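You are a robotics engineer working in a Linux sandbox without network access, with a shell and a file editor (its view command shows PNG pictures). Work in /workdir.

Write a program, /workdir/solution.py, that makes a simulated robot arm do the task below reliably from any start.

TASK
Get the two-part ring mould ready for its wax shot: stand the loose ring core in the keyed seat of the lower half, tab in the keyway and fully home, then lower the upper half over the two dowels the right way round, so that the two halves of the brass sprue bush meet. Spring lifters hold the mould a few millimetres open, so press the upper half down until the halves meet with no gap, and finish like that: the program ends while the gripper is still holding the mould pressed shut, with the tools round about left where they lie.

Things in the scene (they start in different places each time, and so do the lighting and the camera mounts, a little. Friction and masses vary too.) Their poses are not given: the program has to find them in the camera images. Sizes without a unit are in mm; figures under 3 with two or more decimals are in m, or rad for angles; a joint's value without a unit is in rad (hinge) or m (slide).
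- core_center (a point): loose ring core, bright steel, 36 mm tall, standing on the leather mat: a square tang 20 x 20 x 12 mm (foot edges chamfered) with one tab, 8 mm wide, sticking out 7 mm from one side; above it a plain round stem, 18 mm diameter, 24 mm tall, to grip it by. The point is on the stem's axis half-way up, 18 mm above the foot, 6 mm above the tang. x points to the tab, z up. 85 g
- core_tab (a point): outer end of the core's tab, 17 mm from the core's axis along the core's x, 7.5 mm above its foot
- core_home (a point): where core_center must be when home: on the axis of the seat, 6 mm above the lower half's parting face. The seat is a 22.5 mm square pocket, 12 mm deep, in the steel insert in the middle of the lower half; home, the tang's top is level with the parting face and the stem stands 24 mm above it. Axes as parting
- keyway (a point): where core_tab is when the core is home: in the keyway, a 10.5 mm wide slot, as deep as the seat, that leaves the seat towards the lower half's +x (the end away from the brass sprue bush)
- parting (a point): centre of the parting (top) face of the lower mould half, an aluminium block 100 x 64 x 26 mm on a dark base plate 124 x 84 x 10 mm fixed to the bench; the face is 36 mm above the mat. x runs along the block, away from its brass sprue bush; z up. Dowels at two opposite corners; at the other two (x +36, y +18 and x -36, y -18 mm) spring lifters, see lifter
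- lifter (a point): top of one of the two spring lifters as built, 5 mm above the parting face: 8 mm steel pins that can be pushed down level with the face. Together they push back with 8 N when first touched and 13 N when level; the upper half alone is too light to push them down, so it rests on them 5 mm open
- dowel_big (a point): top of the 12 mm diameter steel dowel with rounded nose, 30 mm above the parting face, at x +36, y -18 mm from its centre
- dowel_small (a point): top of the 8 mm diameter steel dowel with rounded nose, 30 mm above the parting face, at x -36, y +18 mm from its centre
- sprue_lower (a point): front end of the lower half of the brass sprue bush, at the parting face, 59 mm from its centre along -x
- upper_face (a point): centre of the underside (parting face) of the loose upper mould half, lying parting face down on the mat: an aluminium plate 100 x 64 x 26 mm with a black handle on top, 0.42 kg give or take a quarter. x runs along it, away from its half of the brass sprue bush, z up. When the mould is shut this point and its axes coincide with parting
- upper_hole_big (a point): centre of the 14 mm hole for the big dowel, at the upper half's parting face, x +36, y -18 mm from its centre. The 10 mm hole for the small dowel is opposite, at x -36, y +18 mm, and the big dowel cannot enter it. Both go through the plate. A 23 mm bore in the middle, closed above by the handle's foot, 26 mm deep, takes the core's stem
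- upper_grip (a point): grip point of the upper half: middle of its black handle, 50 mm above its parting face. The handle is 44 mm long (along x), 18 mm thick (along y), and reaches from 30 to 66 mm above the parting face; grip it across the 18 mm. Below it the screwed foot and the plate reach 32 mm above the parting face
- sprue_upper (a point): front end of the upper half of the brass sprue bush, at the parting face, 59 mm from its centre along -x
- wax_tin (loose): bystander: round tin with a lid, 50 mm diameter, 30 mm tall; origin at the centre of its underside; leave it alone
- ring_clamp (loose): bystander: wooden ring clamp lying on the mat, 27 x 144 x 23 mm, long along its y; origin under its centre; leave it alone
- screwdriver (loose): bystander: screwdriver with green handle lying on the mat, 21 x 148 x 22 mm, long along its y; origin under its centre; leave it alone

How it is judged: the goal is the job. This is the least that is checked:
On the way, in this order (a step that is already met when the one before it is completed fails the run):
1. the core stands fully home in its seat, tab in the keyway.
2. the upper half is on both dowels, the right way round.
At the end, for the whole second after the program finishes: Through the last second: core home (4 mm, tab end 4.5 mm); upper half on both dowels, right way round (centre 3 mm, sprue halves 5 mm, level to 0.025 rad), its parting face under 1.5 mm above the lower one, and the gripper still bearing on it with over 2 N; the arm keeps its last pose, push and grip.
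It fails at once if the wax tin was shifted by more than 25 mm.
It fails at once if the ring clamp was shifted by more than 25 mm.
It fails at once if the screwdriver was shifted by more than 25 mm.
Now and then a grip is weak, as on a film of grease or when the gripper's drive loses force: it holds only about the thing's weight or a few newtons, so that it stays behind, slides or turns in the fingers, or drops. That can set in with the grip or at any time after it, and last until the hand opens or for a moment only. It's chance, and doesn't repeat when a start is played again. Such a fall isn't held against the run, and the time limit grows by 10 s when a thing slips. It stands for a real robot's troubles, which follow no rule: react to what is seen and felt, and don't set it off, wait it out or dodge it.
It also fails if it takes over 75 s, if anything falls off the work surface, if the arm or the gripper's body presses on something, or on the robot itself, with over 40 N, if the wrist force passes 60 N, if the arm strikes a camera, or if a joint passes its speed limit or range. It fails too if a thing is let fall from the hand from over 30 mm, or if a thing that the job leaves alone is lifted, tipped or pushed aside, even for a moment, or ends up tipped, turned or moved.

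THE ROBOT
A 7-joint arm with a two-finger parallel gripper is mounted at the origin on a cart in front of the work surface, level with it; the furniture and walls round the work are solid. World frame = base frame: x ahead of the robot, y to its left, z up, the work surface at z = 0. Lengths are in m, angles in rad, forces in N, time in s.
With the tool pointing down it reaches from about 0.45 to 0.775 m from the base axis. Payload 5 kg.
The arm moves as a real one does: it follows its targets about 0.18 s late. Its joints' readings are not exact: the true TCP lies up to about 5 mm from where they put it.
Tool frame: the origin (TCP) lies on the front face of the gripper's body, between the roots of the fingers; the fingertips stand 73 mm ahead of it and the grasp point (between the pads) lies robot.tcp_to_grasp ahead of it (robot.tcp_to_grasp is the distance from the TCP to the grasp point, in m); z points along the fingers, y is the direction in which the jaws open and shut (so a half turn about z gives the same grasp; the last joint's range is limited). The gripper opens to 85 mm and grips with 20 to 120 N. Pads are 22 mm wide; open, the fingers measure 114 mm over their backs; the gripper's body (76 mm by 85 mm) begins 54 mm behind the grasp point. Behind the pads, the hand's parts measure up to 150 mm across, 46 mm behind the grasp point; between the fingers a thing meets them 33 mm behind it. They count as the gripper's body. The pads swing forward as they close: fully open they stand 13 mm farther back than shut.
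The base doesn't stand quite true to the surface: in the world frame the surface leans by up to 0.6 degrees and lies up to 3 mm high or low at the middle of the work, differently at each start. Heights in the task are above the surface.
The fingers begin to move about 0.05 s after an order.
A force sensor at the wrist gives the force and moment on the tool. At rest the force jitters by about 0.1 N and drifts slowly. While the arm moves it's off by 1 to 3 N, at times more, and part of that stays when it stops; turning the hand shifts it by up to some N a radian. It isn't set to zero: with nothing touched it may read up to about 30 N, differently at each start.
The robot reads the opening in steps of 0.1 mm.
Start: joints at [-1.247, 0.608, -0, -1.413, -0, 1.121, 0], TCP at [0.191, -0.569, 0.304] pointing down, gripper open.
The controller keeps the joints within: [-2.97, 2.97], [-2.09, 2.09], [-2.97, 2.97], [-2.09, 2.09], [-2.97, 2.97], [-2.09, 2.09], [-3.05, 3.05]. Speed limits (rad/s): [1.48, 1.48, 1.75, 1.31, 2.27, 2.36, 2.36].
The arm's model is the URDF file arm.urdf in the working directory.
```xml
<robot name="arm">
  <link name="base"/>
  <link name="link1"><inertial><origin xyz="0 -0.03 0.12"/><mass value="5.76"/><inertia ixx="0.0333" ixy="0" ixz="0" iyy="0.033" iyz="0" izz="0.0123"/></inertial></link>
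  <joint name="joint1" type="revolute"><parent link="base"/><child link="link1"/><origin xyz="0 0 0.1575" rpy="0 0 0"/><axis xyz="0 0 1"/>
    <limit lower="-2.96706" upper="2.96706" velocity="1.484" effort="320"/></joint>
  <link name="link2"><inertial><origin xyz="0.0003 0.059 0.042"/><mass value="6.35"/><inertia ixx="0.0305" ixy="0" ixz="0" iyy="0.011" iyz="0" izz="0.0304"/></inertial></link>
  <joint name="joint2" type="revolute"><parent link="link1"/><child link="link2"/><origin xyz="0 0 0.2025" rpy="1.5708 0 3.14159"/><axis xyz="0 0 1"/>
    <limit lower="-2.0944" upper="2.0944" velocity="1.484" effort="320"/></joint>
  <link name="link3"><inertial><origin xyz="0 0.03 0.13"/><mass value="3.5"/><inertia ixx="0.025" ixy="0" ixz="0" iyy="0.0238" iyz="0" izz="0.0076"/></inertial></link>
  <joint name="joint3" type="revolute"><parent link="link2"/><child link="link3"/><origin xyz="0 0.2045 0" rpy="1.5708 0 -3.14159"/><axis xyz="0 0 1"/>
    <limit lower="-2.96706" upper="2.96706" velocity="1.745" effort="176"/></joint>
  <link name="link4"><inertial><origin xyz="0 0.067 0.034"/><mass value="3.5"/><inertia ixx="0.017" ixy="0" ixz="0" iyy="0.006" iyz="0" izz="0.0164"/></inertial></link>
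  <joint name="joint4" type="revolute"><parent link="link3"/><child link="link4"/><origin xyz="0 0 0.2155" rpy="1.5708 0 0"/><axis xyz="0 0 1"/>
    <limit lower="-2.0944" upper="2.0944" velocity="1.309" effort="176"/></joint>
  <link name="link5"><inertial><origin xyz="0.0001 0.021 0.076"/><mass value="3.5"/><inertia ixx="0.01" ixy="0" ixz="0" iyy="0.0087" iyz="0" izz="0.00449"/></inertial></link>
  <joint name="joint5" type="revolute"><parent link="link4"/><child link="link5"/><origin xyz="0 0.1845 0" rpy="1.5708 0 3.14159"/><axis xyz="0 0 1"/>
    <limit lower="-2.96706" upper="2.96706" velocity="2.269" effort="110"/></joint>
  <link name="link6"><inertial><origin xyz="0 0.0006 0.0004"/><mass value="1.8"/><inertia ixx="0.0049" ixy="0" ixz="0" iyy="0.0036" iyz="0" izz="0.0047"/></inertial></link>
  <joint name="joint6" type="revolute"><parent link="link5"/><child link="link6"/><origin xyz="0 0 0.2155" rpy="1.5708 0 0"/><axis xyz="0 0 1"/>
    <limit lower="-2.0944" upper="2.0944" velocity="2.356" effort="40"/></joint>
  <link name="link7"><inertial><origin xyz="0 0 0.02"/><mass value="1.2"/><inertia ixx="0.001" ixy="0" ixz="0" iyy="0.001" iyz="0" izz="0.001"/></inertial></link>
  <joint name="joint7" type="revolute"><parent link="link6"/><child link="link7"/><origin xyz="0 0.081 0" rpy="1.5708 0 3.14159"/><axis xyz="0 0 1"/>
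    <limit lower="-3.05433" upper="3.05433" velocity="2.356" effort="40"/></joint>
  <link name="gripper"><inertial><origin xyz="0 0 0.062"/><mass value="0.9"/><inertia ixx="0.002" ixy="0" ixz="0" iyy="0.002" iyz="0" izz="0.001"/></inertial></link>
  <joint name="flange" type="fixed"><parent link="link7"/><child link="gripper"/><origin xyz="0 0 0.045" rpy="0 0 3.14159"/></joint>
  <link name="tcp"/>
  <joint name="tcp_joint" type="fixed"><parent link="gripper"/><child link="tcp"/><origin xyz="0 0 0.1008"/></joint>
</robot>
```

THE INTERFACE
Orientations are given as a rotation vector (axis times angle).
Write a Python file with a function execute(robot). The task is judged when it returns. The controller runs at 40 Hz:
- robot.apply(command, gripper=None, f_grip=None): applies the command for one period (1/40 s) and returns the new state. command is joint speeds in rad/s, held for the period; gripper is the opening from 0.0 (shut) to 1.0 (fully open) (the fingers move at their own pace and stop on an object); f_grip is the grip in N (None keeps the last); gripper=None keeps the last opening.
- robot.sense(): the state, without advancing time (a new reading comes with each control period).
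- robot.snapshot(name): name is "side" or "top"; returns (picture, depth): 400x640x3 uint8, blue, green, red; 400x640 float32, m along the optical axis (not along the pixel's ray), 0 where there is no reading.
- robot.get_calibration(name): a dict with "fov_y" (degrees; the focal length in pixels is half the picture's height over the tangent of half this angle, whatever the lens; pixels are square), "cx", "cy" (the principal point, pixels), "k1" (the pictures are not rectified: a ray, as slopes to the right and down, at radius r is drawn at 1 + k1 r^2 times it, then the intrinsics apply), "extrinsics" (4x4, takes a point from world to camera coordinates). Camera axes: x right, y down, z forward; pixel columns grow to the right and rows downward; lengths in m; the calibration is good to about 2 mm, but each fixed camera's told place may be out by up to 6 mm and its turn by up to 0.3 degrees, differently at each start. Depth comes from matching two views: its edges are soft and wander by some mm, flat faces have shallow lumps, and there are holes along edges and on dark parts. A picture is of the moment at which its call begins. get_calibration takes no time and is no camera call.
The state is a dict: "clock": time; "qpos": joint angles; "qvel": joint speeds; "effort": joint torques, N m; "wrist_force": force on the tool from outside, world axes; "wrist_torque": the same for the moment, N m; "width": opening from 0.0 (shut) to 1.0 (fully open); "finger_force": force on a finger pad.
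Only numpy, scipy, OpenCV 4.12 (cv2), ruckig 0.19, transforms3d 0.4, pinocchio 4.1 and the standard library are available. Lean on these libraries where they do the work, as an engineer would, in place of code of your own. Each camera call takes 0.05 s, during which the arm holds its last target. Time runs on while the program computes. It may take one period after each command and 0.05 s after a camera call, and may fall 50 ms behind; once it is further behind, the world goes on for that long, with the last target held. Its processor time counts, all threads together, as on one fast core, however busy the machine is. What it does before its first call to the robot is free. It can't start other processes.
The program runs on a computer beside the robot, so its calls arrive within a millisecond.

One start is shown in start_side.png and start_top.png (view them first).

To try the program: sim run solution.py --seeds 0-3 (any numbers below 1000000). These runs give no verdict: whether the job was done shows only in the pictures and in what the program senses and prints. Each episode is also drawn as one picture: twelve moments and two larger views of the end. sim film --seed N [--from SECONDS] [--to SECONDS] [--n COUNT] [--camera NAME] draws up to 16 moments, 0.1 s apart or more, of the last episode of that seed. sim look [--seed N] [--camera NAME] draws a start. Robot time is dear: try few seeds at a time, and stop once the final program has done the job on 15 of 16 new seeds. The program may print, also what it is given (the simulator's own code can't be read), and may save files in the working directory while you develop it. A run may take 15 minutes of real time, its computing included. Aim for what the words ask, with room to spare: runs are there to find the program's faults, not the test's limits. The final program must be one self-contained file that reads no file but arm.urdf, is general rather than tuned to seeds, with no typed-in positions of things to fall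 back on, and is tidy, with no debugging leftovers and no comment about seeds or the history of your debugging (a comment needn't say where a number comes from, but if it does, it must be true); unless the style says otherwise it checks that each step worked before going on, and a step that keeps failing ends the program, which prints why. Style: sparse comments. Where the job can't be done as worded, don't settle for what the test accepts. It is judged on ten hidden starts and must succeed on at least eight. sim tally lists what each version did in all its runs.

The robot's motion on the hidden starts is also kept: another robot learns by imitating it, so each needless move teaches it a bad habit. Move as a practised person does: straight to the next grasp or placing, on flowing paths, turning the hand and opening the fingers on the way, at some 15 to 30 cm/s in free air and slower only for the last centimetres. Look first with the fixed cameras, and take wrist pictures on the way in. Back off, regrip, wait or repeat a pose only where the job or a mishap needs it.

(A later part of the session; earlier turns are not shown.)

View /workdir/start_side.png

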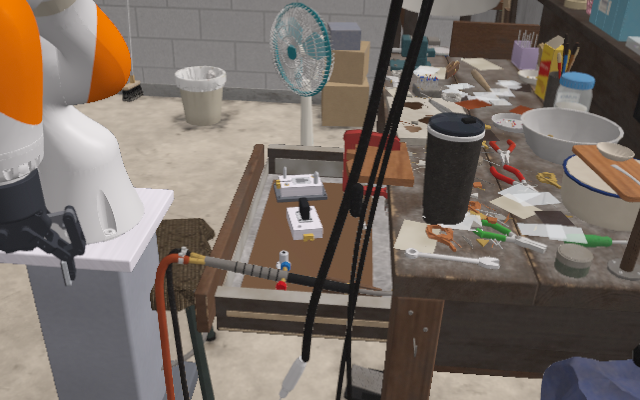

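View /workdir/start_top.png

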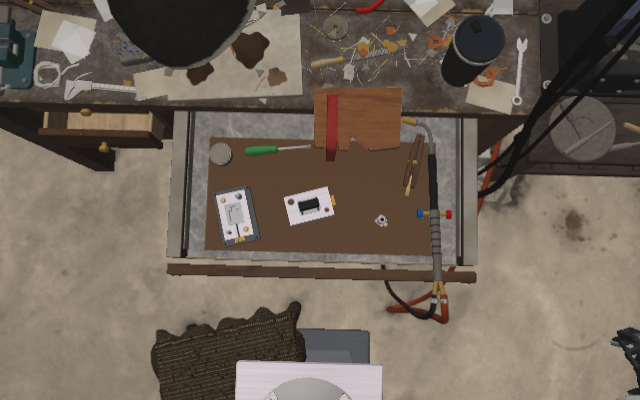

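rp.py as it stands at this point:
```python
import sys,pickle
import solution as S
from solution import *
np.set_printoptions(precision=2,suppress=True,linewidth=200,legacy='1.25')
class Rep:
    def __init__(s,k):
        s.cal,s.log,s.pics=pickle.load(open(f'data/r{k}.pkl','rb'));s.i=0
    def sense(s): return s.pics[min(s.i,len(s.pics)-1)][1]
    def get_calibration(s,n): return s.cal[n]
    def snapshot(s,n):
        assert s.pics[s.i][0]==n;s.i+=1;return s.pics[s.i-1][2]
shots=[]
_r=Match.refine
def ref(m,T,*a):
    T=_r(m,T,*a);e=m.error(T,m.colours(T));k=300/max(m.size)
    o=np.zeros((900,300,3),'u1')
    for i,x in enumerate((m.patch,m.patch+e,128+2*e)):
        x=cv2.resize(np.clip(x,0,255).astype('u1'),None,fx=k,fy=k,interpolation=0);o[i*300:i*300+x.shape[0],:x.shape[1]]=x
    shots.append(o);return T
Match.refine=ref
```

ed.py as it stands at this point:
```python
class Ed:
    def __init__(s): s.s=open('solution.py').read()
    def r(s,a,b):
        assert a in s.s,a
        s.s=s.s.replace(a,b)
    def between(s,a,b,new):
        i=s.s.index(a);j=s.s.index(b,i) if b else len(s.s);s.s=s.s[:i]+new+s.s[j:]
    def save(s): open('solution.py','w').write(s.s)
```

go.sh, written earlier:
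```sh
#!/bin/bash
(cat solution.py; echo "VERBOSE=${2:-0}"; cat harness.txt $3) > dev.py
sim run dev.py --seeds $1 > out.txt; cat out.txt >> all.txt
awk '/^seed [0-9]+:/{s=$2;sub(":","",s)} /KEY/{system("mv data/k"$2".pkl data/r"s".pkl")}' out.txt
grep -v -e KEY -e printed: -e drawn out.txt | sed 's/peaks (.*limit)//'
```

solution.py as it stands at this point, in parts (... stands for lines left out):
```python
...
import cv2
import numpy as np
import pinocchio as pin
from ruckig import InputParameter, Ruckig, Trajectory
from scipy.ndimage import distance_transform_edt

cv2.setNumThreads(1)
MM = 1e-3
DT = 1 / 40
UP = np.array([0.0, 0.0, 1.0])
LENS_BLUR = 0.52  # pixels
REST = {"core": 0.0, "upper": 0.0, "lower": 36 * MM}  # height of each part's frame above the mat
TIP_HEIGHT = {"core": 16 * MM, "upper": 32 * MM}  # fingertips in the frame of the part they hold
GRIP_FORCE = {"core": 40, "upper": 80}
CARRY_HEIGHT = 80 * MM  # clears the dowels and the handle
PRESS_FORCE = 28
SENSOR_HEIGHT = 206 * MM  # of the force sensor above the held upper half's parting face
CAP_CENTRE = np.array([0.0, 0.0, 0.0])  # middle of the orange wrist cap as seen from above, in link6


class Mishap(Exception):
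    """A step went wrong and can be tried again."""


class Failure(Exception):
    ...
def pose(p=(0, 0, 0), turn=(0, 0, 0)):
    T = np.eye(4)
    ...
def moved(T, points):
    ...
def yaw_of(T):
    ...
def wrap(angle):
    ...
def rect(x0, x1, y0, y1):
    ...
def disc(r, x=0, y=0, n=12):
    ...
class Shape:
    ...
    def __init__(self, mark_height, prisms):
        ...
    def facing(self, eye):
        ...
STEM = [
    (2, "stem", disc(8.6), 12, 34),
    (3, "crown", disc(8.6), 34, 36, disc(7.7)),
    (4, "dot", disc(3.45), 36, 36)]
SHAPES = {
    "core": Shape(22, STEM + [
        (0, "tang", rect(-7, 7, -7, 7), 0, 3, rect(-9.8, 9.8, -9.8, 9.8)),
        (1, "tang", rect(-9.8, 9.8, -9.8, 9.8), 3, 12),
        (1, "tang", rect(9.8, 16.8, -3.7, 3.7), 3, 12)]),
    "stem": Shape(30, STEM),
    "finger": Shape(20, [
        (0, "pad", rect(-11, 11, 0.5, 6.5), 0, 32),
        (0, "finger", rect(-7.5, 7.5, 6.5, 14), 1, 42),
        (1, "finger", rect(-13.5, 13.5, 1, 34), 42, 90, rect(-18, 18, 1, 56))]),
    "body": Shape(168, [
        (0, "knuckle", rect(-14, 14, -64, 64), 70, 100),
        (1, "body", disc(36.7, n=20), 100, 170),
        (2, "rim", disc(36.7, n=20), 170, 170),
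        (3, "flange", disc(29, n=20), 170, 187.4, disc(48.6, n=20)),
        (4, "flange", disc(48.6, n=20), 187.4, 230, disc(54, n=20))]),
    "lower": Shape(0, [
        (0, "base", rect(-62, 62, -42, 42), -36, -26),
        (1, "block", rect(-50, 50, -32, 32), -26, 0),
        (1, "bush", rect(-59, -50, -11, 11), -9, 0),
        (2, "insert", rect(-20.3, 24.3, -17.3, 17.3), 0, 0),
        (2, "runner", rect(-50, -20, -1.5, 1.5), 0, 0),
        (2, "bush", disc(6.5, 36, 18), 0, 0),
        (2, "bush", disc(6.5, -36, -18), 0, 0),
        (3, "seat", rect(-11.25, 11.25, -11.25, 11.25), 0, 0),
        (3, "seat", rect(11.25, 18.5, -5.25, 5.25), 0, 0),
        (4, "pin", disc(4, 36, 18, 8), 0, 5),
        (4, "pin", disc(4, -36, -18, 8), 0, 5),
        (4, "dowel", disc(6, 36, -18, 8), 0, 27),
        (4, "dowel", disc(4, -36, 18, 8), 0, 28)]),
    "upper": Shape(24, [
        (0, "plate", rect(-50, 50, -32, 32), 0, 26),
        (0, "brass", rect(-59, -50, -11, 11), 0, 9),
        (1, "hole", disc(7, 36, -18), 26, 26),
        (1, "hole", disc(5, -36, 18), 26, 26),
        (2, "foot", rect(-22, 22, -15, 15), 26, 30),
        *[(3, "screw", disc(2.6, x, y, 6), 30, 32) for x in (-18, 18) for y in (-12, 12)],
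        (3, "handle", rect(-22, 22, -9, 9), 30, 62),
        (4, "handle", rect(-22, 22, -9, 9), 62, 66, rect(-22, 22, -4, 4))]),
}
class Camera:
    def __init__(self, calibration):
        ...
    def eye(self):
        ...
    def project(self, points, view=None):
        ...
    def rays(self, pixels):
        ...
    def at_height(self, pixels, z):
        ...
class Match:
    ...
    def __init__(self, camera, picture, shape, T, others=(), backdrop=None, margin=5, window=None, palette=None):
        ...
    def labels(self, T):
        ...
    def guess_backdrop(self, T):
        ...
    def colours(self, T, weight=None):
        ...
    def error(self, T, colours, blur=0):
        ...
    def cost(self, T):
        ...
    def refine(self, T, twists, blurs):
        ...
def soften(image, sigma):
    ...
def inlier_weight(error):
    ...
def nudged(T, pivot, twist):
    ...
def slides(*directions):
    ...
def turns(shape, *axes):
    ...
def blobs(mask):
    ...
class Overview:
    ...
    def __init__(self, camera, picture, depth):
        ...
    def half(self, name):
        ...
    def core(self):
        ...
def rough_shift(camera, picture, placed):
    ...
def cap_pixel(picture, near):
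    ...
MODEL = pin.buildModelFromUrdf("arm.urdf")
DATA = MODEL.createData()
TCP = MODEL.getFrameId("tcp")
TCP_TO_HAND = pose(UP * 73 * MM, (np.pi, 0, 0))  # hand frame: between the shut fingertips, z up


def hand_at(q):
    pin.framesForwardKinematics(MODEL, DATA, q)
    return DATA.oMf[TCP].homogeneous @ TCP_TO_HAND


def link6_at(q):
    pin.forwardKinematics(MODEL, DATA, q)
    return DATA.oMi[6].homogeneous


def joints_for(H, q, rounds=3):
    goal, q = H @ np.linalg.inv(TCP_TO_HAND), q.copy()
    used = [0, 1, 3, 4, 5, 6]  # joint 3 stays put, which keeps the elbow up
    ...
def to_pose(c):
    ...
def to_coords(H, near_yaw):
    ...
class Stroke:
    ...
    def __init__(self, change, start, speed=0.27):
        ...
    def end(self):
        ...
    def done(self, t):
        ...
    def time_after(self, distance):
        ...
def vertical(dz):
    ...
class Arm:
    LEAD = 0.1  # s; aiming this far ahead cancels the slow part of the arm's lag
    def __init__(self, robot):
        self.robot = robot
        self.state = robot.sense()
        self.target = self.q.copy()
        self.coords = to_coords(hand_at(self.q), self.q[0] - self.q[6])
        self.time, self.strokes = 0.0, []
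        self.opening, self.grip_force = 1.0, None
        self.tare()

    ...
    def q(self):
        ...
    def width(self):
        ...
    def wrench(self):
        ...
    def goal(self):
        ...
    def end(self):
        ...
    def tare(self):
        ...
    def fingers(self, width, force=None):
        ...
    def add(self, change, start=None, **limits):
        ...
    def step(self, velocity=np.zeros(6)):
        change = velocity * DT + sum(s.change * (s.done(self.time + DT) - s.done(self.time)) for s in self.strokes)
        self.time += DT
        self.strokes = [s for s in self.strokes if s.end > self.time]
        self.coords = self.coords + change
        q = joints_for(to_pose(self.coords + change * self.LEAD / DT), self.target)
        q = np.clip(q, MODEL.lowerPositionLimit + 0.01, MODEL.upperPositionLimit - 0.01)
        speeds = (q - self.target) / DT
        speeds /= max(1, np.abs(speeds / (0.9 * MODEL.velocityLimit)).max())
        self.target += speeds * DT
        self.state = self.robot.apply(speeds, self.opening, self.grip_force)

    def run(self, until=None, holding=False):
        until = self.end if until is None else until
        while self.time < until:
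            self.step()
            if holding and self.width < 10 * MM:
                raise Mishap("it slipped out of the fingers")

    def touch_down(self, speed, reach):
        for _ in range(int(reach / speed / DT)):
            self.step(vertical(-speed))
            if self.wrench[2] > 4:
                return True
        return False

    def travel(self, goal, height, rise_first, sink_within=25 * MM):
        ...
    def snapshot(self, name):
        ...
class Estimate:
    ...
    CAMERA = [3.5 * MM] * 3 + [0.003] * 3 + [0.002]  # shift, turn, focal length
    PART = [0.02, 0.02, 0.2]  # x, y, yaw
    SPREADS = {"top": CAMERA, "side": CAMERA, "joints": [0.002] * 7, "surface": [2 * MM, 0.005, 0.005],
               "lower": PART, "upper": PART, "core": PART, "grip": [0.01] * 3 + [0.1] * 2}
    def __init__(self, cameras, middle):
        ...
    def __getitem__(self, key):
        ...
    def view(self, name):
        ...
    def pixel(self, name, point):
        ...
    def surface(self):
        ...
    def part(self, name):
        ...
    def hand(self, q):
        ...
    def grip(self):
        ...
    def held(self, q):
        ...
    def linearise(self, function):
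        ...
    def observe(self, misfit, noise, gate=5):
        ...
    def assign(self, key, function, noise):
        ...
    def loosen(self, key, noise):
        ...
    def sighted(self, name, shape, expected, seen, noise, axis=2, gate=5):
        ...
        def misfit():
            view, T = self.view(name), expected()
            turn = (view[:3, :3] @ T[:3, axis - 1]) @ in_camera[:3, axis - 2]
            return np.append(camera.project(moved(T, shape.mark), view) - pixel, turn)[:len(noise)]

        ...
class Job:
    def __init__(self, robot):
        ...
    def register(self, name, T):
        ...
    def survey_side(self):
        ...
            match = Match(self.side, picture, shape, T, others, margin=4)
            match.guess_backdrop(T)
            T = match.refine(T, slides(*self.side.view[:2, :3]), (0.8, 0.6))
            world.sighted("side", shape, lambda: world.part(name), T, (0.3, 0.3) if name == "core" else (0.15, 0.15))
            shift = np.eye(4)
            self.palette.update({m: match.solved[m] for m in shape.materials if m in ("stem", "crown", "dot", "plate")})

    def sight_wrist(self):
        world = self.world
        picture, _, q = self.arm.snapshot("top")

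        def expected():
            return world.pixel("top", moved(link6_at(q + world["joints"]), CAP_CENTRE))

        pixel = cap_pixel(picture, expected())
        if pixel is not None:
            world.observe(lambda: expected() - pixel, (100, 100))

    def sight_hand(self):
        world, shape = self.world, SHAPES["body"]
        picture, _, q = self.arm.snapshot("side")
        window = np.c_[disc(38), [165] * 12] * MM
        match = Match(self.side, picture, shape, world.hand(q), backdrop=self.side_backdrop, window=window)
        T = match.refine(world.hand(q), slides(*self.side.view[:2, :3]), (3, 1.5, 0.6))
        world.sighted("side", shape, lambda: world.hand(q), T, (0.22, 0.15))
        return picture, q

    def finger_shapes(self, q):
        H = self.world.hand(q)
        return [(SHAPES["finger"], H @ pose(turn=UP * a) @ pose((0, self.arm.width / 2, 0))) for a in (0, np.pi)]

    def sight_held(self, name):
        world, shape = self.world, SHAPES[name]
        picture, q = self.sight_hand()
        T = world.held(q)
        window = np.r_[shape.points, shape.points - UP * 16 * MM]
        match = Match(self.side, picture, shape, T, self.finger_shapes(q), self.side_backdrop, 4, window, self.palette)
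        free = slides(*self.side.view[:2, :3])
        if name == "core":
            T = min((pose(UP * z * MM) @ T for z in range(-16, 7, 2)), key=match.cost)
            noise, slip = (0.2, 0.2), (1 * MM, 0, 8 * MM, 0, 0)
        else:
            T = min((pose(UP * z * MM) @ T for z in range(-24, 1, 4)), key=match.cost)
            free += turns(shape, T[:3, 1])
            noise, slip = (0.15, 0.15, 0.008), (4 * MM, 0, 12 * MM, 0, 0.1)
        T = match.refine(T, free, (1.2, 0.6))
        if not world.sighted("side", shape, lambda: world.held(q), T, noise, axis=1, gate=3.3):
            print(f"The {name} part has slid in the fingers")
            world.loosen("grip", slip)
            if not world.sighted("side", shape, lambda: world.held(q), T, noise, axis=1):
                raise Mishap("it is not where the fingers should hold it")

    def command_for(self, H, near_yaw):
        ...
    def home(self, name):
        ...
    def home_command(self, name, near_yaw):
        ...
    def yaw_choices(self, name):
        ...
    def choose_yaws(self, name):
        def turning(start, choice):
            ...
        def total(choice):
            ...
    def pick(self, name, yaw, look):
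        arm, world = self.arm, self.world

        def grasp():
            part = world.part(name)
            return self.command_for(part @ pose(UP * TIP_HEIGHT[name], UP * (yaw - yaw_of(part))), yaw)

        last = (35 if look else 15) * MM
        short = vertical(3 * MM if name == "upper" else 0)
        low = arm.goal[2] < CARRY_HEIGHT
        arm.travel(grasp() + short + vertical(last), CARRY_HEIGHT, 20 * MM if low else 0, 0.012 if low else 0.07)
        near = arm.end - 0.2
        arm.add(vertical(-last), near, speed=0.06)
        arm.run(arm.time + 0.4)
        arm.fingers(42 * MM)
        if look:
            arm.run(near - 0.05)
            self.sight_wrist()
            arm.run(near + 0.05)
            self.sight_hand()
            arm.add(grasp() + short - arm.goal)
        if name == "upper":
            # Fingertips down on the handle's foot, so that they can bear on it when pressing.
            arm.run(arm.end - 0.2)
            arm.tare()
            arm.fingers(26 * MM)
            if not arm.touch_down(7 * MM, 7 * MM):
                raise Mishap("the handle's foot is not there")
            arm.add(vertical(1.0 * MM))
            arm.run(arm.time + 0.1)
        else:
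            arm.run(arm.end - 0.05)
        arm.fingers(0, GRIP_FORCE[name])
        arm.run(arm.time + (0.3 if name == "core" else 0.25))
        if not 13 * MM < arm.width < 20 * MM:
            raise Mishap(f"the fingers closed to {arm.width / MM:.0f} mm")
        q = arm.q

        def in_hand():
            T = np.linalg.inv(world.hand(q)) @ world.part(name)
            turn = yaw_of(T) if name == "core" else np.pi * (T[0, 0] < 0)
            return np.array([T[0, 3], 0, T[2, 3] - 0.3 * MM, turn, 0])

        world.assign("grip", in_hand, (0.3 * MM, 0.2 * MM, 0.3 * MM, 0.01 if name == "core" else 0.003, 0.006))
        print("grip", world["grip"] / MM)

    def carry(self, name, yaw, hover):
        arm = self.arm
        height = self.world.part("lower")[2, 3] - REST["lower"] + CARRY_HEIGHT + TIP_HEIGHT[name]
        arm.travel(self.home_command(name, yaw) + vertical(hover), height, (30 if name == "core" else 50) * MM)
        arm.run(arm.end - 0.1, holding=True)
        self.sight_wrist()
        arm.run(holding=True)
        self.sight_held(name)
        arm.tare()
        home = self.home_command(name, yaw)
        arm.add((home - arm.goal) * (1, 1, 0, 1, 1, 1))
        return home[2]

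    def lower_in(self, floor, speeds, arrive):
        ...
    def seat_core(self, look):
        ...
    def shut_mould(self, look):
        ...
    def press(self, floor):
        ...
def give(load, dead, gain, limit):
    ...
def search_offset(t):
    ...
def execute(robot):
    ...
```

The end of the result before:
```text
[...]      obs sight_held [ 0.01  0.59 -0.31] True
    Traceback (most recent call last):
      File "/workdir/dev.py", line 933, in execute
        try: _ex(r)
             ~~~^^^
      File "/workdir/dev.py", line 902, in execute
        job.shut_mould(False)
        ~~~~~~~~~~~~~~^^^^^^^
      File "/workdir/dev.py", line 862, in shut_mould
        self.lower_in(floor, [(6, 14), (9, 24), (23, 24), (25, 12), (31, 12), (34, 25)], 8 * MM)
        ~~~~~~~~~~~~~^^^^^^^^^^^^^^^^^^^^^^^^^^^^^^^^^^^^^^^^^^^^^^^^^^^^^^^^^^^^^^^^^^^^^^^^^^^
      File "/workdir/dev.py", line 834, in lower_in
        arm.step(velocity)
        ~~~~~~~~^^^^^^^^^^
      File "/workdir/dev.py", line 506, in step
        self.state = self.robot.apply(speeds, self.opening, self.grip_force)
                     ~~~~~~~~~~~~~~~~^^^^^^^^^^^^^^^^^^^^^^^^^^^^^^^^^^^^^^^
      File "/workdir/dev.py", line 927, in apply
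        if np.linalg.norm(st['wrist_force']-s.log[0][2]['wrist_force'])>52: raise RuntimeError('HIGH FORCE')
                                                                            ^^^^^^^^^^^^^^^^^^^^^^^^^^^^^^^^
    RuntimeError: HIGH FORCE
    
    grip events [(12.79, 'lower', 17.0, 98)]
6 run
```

```bash
cd /workdir; sed -i 's/in_camera\[:3, axis - 2\]/in_camera[:3, (axis + 1) % 3]/' solution.py; wc -l solution.py; ls data/r*; cat > calib.py <<'E'
from rp import *
import glob
Match.refine=_r if '_r' in globals() else __import__('rp')._r
Estimate.SPREADS['g']=[.03,.03,.03,.05,.05,.05,.002,.0015,.001]
gx=np.r_[S.CAP_CENTRE if S.CAP_CENTRE.any() else [0,-.04,0],np.zeros(6)];gP=np.diag(np.square(Estimate.SPREADS['g']))
if len(sys.argv)>1: gP[3:6,3:6]*=1e-8
_i=Estimate.__init__
def init(s,*a):
    _i(s,*a);sl=s.slots['g'];s.x[sl]=gx;s.P[sl,sl]=gP
Estimate.__init__=init
for rnd in range(2):
  for f in sorted(glob.glob('data/r*.pkl')):
    r=Rep(f[6:-4]);j=Job(r);w=j.world;out=[]
    ev=[(p[1]['clock']+1e-4,'pic',i) for i,p in enumerate(r.pics)]
    for a,b in zip(r.log,r.log[1:]):
        if 'pick' in a[3] and 'carry' in b[3]: ev.append((a[2]['clock'],'grip',a))
        if 'touch_down' in a[3] and 'touch_down' not in b[3]: ev.append((a[2]['clock'],'foot',a))
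        if 'lower_in' in a[3] and 'seat_core' in a[3] and b[1]>0: ev.append((a[2]['clock'],'home',a))
    try:
     for t,k,a in sorted(ev,key=lambda e:e[0]):
        if k=='pic':
            n,s,p,who=r.pics[a];r.i=a;q=s['qpos'];j.arm.snapshot=lambda n:(p[0],p[1],q);j.arm.state=s
            if 'recover' in who: break
            if 'sight_wrist' in who:
                def ex(): g=w['g'];return w.pixel('top',moved(link6_at(q+w['joints']),g[:3]+g[3:6]*(q[5]-.8)))
                px=cap_pixel(p[0],ex())
                if px is None: out.append('NOCAP');continue
                out.append(('cap',ex()-px));w.observe(lambda:ex()-px,(.5,.5),gate=99)
            elif 'sight_held' in who: j.sight_held('core' if 'seat_core' in who else 'upper')
            elif 'sight_hand' in who: j.sight_hand()
            continue
        q=a[2]['qpos'];name='core' if 'seat_core' in a[3] else 'upper'
        if k=='grip':
            def ih():
                T=np.linalg.inv(w.hand(q))@w.part(name);return np.array([T[0,3],0,T[2,3]-.0003+w['g'][8],yaw_of(T) if name=='core' else np.pi*(T[0,0]<0),0])
            w.assign('grip',ih,(3e-4,2e-4,3e-4,.01,.006))
        if k=='foot':
            m=lambda:(np.linalg.inv(w.part('upper'))@w.hand(q))[2:3,3]-.031-w['g'][6];out.append(('foot',m()*1e3));w.observe(m,[3e-4])
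        if k=='home':
            m=lambda:(w.held(q)-j.home('core'))[:3,3];out.append(('home',m()*1e3));w.observe(m,(1e-3,1e-3,3e-4))
    except Mishap as e: out.append(e)
    if rnd==0: sl=w.slots['g'];gx=w.x[sl].copy();gP=w.P[sl,sl].copy()
    else: print(f[6:-4],*[f"{o[0]}{o[1]}" if isinstance(o,tuple) else o for o in out])
  print(gx*1e3,np.sqrt(np.diag(gP))*1e3,q[5])
E
python3 calib.py; python3 calib.py 1
```

```text
904 solution.py
data/r0.pkl
data/r1.pkl
data/r2.pkl
data/r3.pkl
data/r4.pkl
[  0.76 -41.81   9.44 -52.78 -14.2   -8.94   1.35   0.    -0.01] [ 1.55  6.74  1.    8.52 40.57  5.85  0.38  1.5   0.22] 0.5107247608087041
0 cap[2.86 1.34] cap[0.6 1.9] home[0.2  1.22 0.49] foot[1.] cap[0.28 0.5 ]
1 cap[ 5.12 -2.09] cap[-0.44  0.15] home[-0.2   0.52  0.53] foot[0.22] cap[-0.52 -0.19]
2 cap[2.86 2.7 ] cap[0.82 2.23] home[ 0.14 -0.43  0.42] foot[-0.6] cap[0.05 0.37]
3 cap[0.43 0.86] cap[-0.85  0.05] home[ 0.02 -0.43  0.29] foot[-0.55] cap[-0.36 -0.3 ]
4 cap[ 4.64 -2.67]
[  0.76 -41.81   9.44 -52.78 -14.2   -8.94   1.35   0.    -0.01] [ 1.55  6.74  1.    8.52 40.57  5.85  0.38  1.5   0.22] 0.5107247608087041
[  9.91 -33.43  11.01  -0.     0.    -0.     1.33   0.    -0.04] [0.86 3.82 0.51 0.   0.   0.   0.38 1.5  0.22] 0.5107247608087041
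0 cap[2.4  0.24] cap[1.27 2.24] home[0.26 1.24 0.48] foot[0.81] cap[-0.78 -2.03]
1 cap[ 4.68 -1.33] cap[0.28 1.4 ] home[-0.1   0.53  0.49] foot[0.21] cap[-0.82 -2.85]
2 cap[2.47 2.  ] cap[1.82 3.06] home[0.29 0.06 0.32] foot[-0.85] cap[-1.02 -2.02]
3 cap[-0.06  1.36] cap[0.01 2.18] home[ 0.15 -0.36  0.26] foot[-0.58] cap[-0.49 -2.35]
4 cap[ 4.21 -2.84]
[  9.91 -33.43  11.01  -0.     0.    -0.     1.33   0.    -0.04] [0.86 3.82 0.51 0.   0.   0.   0.38 1.5  0.22] 0.5107247608087041
```

```bash
cd /workdir; python3 - <<'E'
from ed import *
e=Ed()
e.r('''def link6_at(q):
    pin.forwardKinematics(MODEL, DATA, q)
''','''def wrist_at(q):
    """Frame at the wrist's centre, fixed to the forearm."""
    pin.forwardKinematics(MODEL, DATA, np.r_[q[:5], 0, 0])
''')
e.r("link6_at","wrist_at");e.save()
E
sed -i 's/link6_at/wrist_at/; s/\[0,-.04,0\]/[.03,-.03,.01]/; s/q\[5\]-.8/q[5]-.6/' calib.py; python3 calib.py; python3 calib.py 1; grep -n "^class \|^def \|    def " solution.py
```

```text
[ 31.93 -26.99  11.16 -15.17   3.39  -7.82   1.38   0.    -0.02] [ 2.03  4.23  0.59 19.87 36.31  5.87  0.38  1.5   0.22] 0.5107247608087041
0 cap[2.84 1.34] cap[0.58 1.9 ] home[0.21 1.21 0.48] foot[0.98] cap[0.34 0.53]
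1 cap[ 5.2  -2.06] cap[-0.49  0.13] home[-0.19  0.47  0.49] foot[0.24] cap[-0.58 -0.21]
2 cap[2.87 2.69] cap[0.76 2.23] home[ 0.12 -0.44  0.43] foot[-0.64] cap[0.11 0.39]
3 cap[0.5  0.87] cap[-0.87  0.05] home[ 0.02 -0.43  0.29] foot[-0.54] cap[-0.44 -0.3 ]
4 cap[ 4.68 -2.66]
[ 31.93 -26.99  11.16 -15.17   3.39  -7.82   1.38   0.    -0.02] [ 2.03  4.23  0.59 19.87 36.31  5.87  0.38  1.5   0.22] 0.5107247608087041
[ 32.65 -29.7   10.71  -0.    -0.    -0.     1.39   0.    -0.04] [1.57 3.01 0.51 0.   0.   0.   0.38 1.5  0.22] 0.5107247608087041
0 cap[2.95 1.16] cap[0.24 2.01] home[0.19 1.11 0.51] foot[0.96] cap[-0.43  0.22]
1 cap[ 5.5  -1.72] cap[-0.37  0.33] home[-0.2   0.66  0.45] foot[0.17] cap[-1.01 -0.59]
2 cap[2.98 2.58] cap[0.61 2.41] home[ 0.13 -0.63  0.48] foot[-0.68] cap[-0.71  0.07]
3 cap[0.76 1.11] cap[-0.69  0.52] home[ 0.05 -0.4   0.29] foot[-0.62] cap[-0.81 -0.66]
4 cap[ 4.87 -2.58]
[ 32.65 -29.7   10.71  -0.    -0.    -0.     1.39   0.    -0.04] [1.57 3.01 0.51 0.   0.   0.   0.38 1.5  0.22] 0.5107247608087041
22:class Mishap(Exception):
26:class Failure(Exception):
30:def pose(p=(0, 0, 0), turn=(0, 0, 0)):
37:def moved(T, points):
41:def yaw_of(T):
45:def wrap(angle):
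51:def rect(x0, x1, y0, y1):
55:def disc(r, x=0, y=0, n=12):
61:class Shape:
64:    def __init__(self, mark_height, prisms):
85:    def facing(self, eye):
138:class Camera:
139:    def __init__(self, calibration):
147:    def eye(self):
150:    def project(self, points, view=None):
155:    def rays(self, pixels):
161:    def at_height(self, pixels, z):
166:class Match:
169:    def __init__(self, camera, picture, shape, T, others=(), backdrop=None, margin=5, window=None, palette=None):
183:    def labels(self, T):
197:    def guess_backdrop(self, T):
204:    def colours(self, T, weight=None):
231:    def error(self, T, colours, blur=0):
240:    def cost(self, T):
243:    def refine(self, T, twists, blurs):
261:def soften(image, sigma):
265:def inlier_weight(error):
269:def nudged(T, pivot, twist):
274:def slides(*directions):
278:def turns(shape, *axes):
282:def blobs(mask):
290:class Overview:
293:    def __init__(self, camera, picture, depth):
315:    def half(self, name):
338:    def core(self):
356:def rough_shift(camera, picture, placed):
371:def cap_pixel(picture, near):
392:def hand_at(q):
397:def wrist_at(q):
403:def joints_for(H, q, rounds=3):
416:def to_pose(c):
421:def to_coords(H, near_yaw):
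425:class Stroke:
428:    def __init__(self, change, start, speed=0.27):
440:    def end(self):
443:    def done(self, t):
446:    def time_after(self, distance):
451:def vertical(dz):
455:class Arm:
458:    def __init__(self, robot):
468:    def q(self):
472:    def width(self):
476:    def wrench(self):
480:    def goal(self):
484:    def end(self):
487:    def tare(self):
490:    def fingers(self, width, force=None):
493:    def add(self, change, start=None, **limits):
497:    def step(self, velocity=np.zeros(6)):
509:    def run(self, until=None, holding=False):
516:    def touch_down(self, speed, reach):
523:    def travel(self, goal, height, rise_first, sink_within=25 * MM):
533:    def snapshot(self, name):
542:class Estimate:
549:    def __init__(self, cameras, middle):
557:    def __getitem__(self, key):
560:    def view(self, name):
564:    def pixel(self, name, point):
567:    def surface(self):
571:    def part(self, name):
575:    def hand(self, q):
578:    def grip(self):
582:    def held(self, q):
585:    def linearise(self, function):
594:    def observe(self, misfit, noise, gate=5):
607:    def assign(self, key, function, noise):
615:    def loosen(self, key, noise):
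618:    def sighted(self, name, shape, expected, seen, noise, axis=2, gate=5):
624:        def misfit():
634:class Job:
635:    def __init__(self, robot):
653:    def register(self, name, T):
659:    def survey_side(self):
674:    def sight_wrist(self):
678:        def expected():
685:    def sight_hand(self):
694:    def finger_shapes(self, q):
698:    def sight_held(self, name):
719:    def command_for(self, H, near_yaw):
724:    def home(self, name):
727:    def home_command(self, name, near_yaw):
730:    def yaw_choices(self, name):
742:    def choose_yaws(self, name):
743:        def turning(start, choice):
746:        def total(choice):
752:    def pick(self, name, yaw, look):
755:        def grasp():
790:        def in_hand():
798:    def carry(self, name, yaw, hover):
811:    def lower_in(self, floor, speeds, arrive):
838:    def seat_core(self, look):
858:    def shut_mould(self, look):
866:    def press(self, floor):
887:def give(load, dead, gain, limit):
892:def search_offset(t):
899:def execute(robot):
```

```bash
cd /workdir; python3 - <<'E'
from ed import *
e=Ed()
e.between("CAP_CENTRE = ","\n","CAP_CENTRE = np.array([32.6, -29.7, 10.7]) * MM  # of the orange wrist cap as seen from above, see wrist_at")
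e.r("(100, 100)","(0.7, 0.7)")
e.r('"upper": 32 * MM}','"upper": 32.3 * MM}')
e.r('''            arm.add(vertical(1.0 * MM))
''','''            touch = arm.q
            world.observe(lambda: (np.linalg.inv(world.part(name)) @ world.hand(touch))[2:3, 3] - TIP_HEIGHT[name],
                          [0.4 * MM])
            arm.add(vertical(1.0 * MM))
''')
e.r('''
        print("grip", world["grip"] / MM)''','')
e.r('''        self.coords = self.coords + change
''','''        self.coords, self.velocity = self.coords + change, change / DT
''')
e.r("self.time, self.strokes = 0.0, []","self.time, self.strokes, self.velocity = 0.0, [], np.zeros(6)")
e.r('''    def touch_down(''','''    def halt(self):
        velocity, self.strokes = self.velocity, []
        for share in np.linspace(1, 0, 2 + int(np.linalg.norm(velocity * (1, 1, 1, 0.2, 0.2, 0.2)) / 0.04))[1:]:
            self.step(velocity * share)

    def touch_down(''')
e.r('''            if holding and self.width < 10 * MM:
                raise Mishap("it slipped out of the fingers")
''','''            if holding:
                self.check_grip()

    def check_grip(self):
        if not self.holding:
            raise Mishap("it slipped out of the fingers")
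''')
e.r('''    @property
    def wrench(''','''    @property
    def holding(self):
        return self.opening == 0 and self.width > 12 * MM

    @property
    def wrench(''')
e.between("    def carry(","def give(",'''    def carry(self, name, yaw):
        arm = self.arm
        goal = self.home_command(name, yaw) + vertical(HOVER[name])
        arm.travel(goal, CARRY_HEIGHT + TIP_HEIGHT[name], (30 if name == "core" else 50) * MM)
        arm.run(arm.end - 0.1, holding=True)
        self.sight_wrist()

    def insert(self, name):
        arm, world = self.arm, self.world
        for patience in (2.0, 5.0):
            arm.run(holding=True)
            self.sight_held(name)
            arm.tare()
            home = self.home_command(name, arm.goal[5])
            correction = home + vertical(HOVER[name]) - arm.goal
            if np.linalg.norm(correction[3:5]) > 0.3:
                raise Mishap("it has turned in the fingers")
            small = np.linalg.norm(correction * (1, 1, 1, 0.05, 0.05, 0.05)) < 5 * MM
            arm.add(correction * (1, 1, not small, 1, 1, 1))
            if not small:
                arm.run(holding=True)
            if self.lower_in(name, home[2], patience):
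                return
            print(f"The {name} part is caught {(arm.coords[2] - home[2]) / MM:.0f} mm above its place")
            world.loosen("grip", (1.5 * MM, 0.5 * MM, 1 * MM, 0, 0.01))
            arm.add(home + vertical(HOVER[name]) - arm.goal, speed=0.05)
        raise Mishap("it does not go in")

    def lower_in(self, name, floor, patience):
        """Lowers the held part, giving way to side forces and wiggling it if caught. True once it bears."""
        arm = self.arm
        sink, searched, heights = 0.0, 0.0, []
        while searched < patience:
            arm.check_grip()
            force, height = arm.wrench[:3], arm.coords[2] - floor
            if height < BEARS_BELOW[name] and force[2] > 4.5 or height < -3 * MM:
                return True
            heights.append(height)
            caught = len(heights) > 12 and heights[-12] - height < 0.2 * MM
            velocity = np.zeros(6)
            velocity[:2] = give(force[:2], 1.0, 1.2 * MM, 10 * MM)
            if caught:
                twist = 0.07 if name == "core" else 0.012
                velocity += (wiggle(searched + DT, twist) - wiggle(searched, twist)) / DT
                searched += DT
            if force[2] > 3:
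                sink = np.clip((8 - force[2]) * 0.25 * MM, -8 * MM, 2 * MM)
            else:
                sink = min(sink + (0.02 if caught else 0.15) * DT, np.interp(height / MM, *SINK_SPEEDS[name]) * MM)
            velocity[2] = -sink
            arm.step(velocity)
        return False

    def press(self):
        """Pushes the lifters down and lets the plate settle flat on the lower half."""
        arm = self.arm
        first_touch, steady = arm.coords[2], 0.0
        for _ in range(int(10 / DT)):
            arm.check_grip()
            force, moment = np.split(arm.wrench, 2)
            moment = (moment + np.cross(UP * SENSOR_HEIGHT, force))[:2]
            on_lifters = force[2] < 16 and first_touch - arm.coords[2] < 2.5 * MM
            velocity = np.zeros(6)
            velocity[:2] = give(force[:2], 2.0, 0.5 * MM, 5 * MM)
            velocity[2] = -10 * MM if on_lifters else (force[2] - PRESS_FORCE) * 0.2 * MM
            velocity[3:5] = give(moment, 0.15, 0.08, 0.04)
            arm.step(velocity)
            steady = steady + DT if abs(force[2] - PRESS_FORCE) < 5 else 0
            if steady > (0.15 if np.linalg.norm(moment) < 0.25 else 1.5):
                arm.step()
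                return
        raise Mishap("the pressing force does not build up")

    def offset_seen(self, shape, T, heights):
        """How far to the side of T, and how far above it, the side camera sees the shape."""
        picture, _, q = self.arm.snapshot("side")
        match = Match(self.side, picture, shape, T, self.finger_shapes(q), self.side_backdrop, 7, palette=self.palette)
        seen = min((T @ pose(UP * z * MM) for z in heights), key=match.cost)
        seen = match.refine(seen, slides(self.side.view[0, :3], UP), (0.8, 0.6))
        return (seen - T)[:3, 3] @ self.side.view[0, :3], (seen - T)[2, 3]

    def seat_core(self, attempt):
        arm, world = self.arm, self.world
        grasp_yaw, yaw = self.choose_yaws("core")
        self.pick("core", grasp_yaw, look=True)
        self.carry("core", yaw)
        self.insert("core")
        q = arm.q
        arm.fingers(28 * MM)
        arm.run(arm.time + 0.15)
        aside, above = self.offset_seen(SHAPES["stem"], self.home("core"), range(0, 14, 2))
        if max(abs(aside), abs(above)) > 2.5 * MM:
            raise Mishap("it is not home")
        world.observe(lambda: (world.held(q) - self.home("core"))[:3, 3], (1 * MM, 1 * MM, 0.4 * MM), gate=3.5)
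        print(f"Core home: seen {above / MM:+.1f} mm from its height")

    def shut_mould(self, attempt):
        grasp_yaw, yaw = self.choose_yaws("upper")
        self.pick("upper", grasp_yaw, look=attempt > 0)
        self.carry("upper", yaw)
        self.insert("upper")
        self.press()
        aside, gap = self.offset_seen(SHAPES["upper"], self.home("upper"), (0, 3, 6))
        if gap > 1.5 * MM or abs(aside) > 3 * MM:
            raise Mishap(f"the mould is {gap / MM:.1f} mm open")
        print(f"Mould shut: gap seen {gap / MM:+.1f} mm, pressed with {self.arm.wrench[2]:.0f} N")

    def recover(self, name):
        self.arm.halt()
        raise Failure("no recovery")

    def run(self):
        for name, step in (("core", self.seat_core), ("upper", self.shut_mould)):
            for attempt in range(ATTEMPTS):
                try:
                    step(attempt)
                    break
                except Mishap as mishap:
                    print(f"Trouble with the {name} part: {mishap}")
                    if attempt == ATTEMPTS - 1:
                        self.arm.halt()
                        raise Failure(f"the {name} part failed {ATTEMPTS} times") from mishap
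                    self.recover(name)


''')
e.between("def search_offset",None,'''def wiggle(t, twist):
    """A widening spiral with a growing twist to and fro."""
    radius = 1.8 * MM * (np.sqrt(t + 0.1) - np.sqrt(0.1))
    angle = 11 * np.sqrt(t + 0.1)
    return np.array([radius * np.cos(angle), radius * np.sin(angle), 0, 0, 0, twist * np.sqrt(t + 0.3) * np.sin(5 * t)])


def execute(robot):
    try:
        Job(robot).run()
    except Failure as failure:
        print(f"Stopped: {failure}")
''')
e.r("PRESS_FORCE = 28\n",'''HOVER = {"core": 20 * MM, "upper": 39 * MM}  # height above home at which the held part is checked
BEARS_BELOW = {"core": 4 * MM, "upper": 8 * MM}  # a stop lower than this is the seat's floor or the lifters
SINK_SPEEDS = {"core": ([1.2, 3, 7, 8.5, 13.5, 16], [5, 18, 18, 8, 8, 25]),  # mm above home, mm/s
               "upper": ([6, 9, 23, 25, 31, 34], [14, 24, 24, 12, 12, 25])}
ATTEMPTS = 4
PRESS_FORCE = 28
''')
e.save()
E
./go.sh 4-9 1 | grep -v -e survey_side -e sight_hand
```

```text
seed 4: ran (16.71 s, 0.13 s of it while the program computed)
  : {'wrist_N': 24.74, 'joint_speed': 0.47}
     obs sight_wrist [ 4.86 -2.57] True
     obs sight_wrist [-0.61  1.55] True
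     obs sight_held [-0.01  0.74] True
     obs seat_core [-0.03 -0.01  0.42] True
    Core home: seen +0.6 mm from its height
     obs pick [0.99] True
     obs sight_wrist [-0.97  0.52] True
     obs sight_held [ 0.7  -0.08  0.01] True
    Mould shut: gap seen -0.4 mm, pressed with 26 N
seed 5: ran (16.81 s, 0.13 s of it while the program computed)
  : {'wrist_N': 26.4, 'joint_speed': 0.82}
     obs sight_wrist [ 2.48 -0.6 ] True
     obs sight_wrist [-0.22  0.54] True
     obs sight_held [-0.03 -0.02] True
     obs seat_core [-0.01 -0.    0.07] True
    Core home: seen +0.4 mm from its height
     obs pick [-0.01] True
     obs sight_wrist [-0.56 -0.63] True
     obs sight_held [0.58 0.18 0.01] True
    Mould shut: gap seen -0.2 mm, pressed with 26 N
seed 6: ran (16.67 s, 0.15 s of it while the program computed)
  : {'wrist_N': 24.16, 'joint_speed': 0.88}
     obs sight_wrist [1.68 2.21] True
     obs sight_wrist [2.05 1.17] True
     obs sight_held [-0.35  0.01] True
     obs seat_core [ 0.46 -0.03  1.02] True
    Core home: seen +0.6 mm from its height
     obs pick [1.28] True
     obs sight_wrist [-0.22  0.3 ] True
     obs sight_held [ 0.09 -0.14  0.01] True
    Mould shut: gap seen -0.1 mm, pressed with 26 N
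    grip events [(8.25, 'lower', 16.5, 61)]
seed 7: ran (16.62 s, 0.14 s of it while the program computed)
  : {'wrist_N': 24.62, 'joint_speed': 0.54}
     obs sight_wrist [ 2.99 -2.95] True
     obs sight_wrist [-0.47 -0.51] True
     obs sight_held [-0.03 -0.07] True
     obs seat_core [0.11 0.63 0.26] True
    Core home: seen -0.3 mm from its height
     obs pick [0.67] True
     obs sight_wrist [-0.99 -1.22] True
     obs sight_held [-0.68 -0.27 -0.  ] True
    Mould shut: gap seen -0.9 mm, pressed with 25 N
seed 8: ran (17.63 s, 0.13 s of it while the program computed)
  : {'wrist_N': 23.7, 'joint_speed': 0.57}
     obs sight_wrist [1.07 0.82] True
     obs sight_wrist [0.42 2.09] True
     obs sight_held [ 0.14 -0.04] True
     obs seat_core [0.41 2.07 0.45] True
    Core home: seen +0.7 mm from its height
     obs pick [0.36] True
     obs sight_wrist [-0.56  0.17] True
     obs sight_held [ 0.39 -0.11  0.01] True
    Mould shut: gap seen +0.1 mm, pressed with 27 N
seed 9: ran (17.99 s, 0.12 s of it while the program computed)
  : {'wrist_N': 23.61, 'joint_speed': 0.61}
     obs sight_wrist [4.55 1.3 ] True
     obs sight_wrist [-0.04  0.96] True
     obs sight_held [ 0.18 -0.03] True
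     obs seat_core [-0.32  1.68 -0.25] True
    Core home: seen +0.0 mm from its height
     obs pick [-0.33] True
     obs sight_wrist [-0.11 -0.15] True
     obs sight_held [-0.06 -0.1   0.  ] True
    Mould shut: gap seen -0.4 mm, pressed with 26 N
6 run
```

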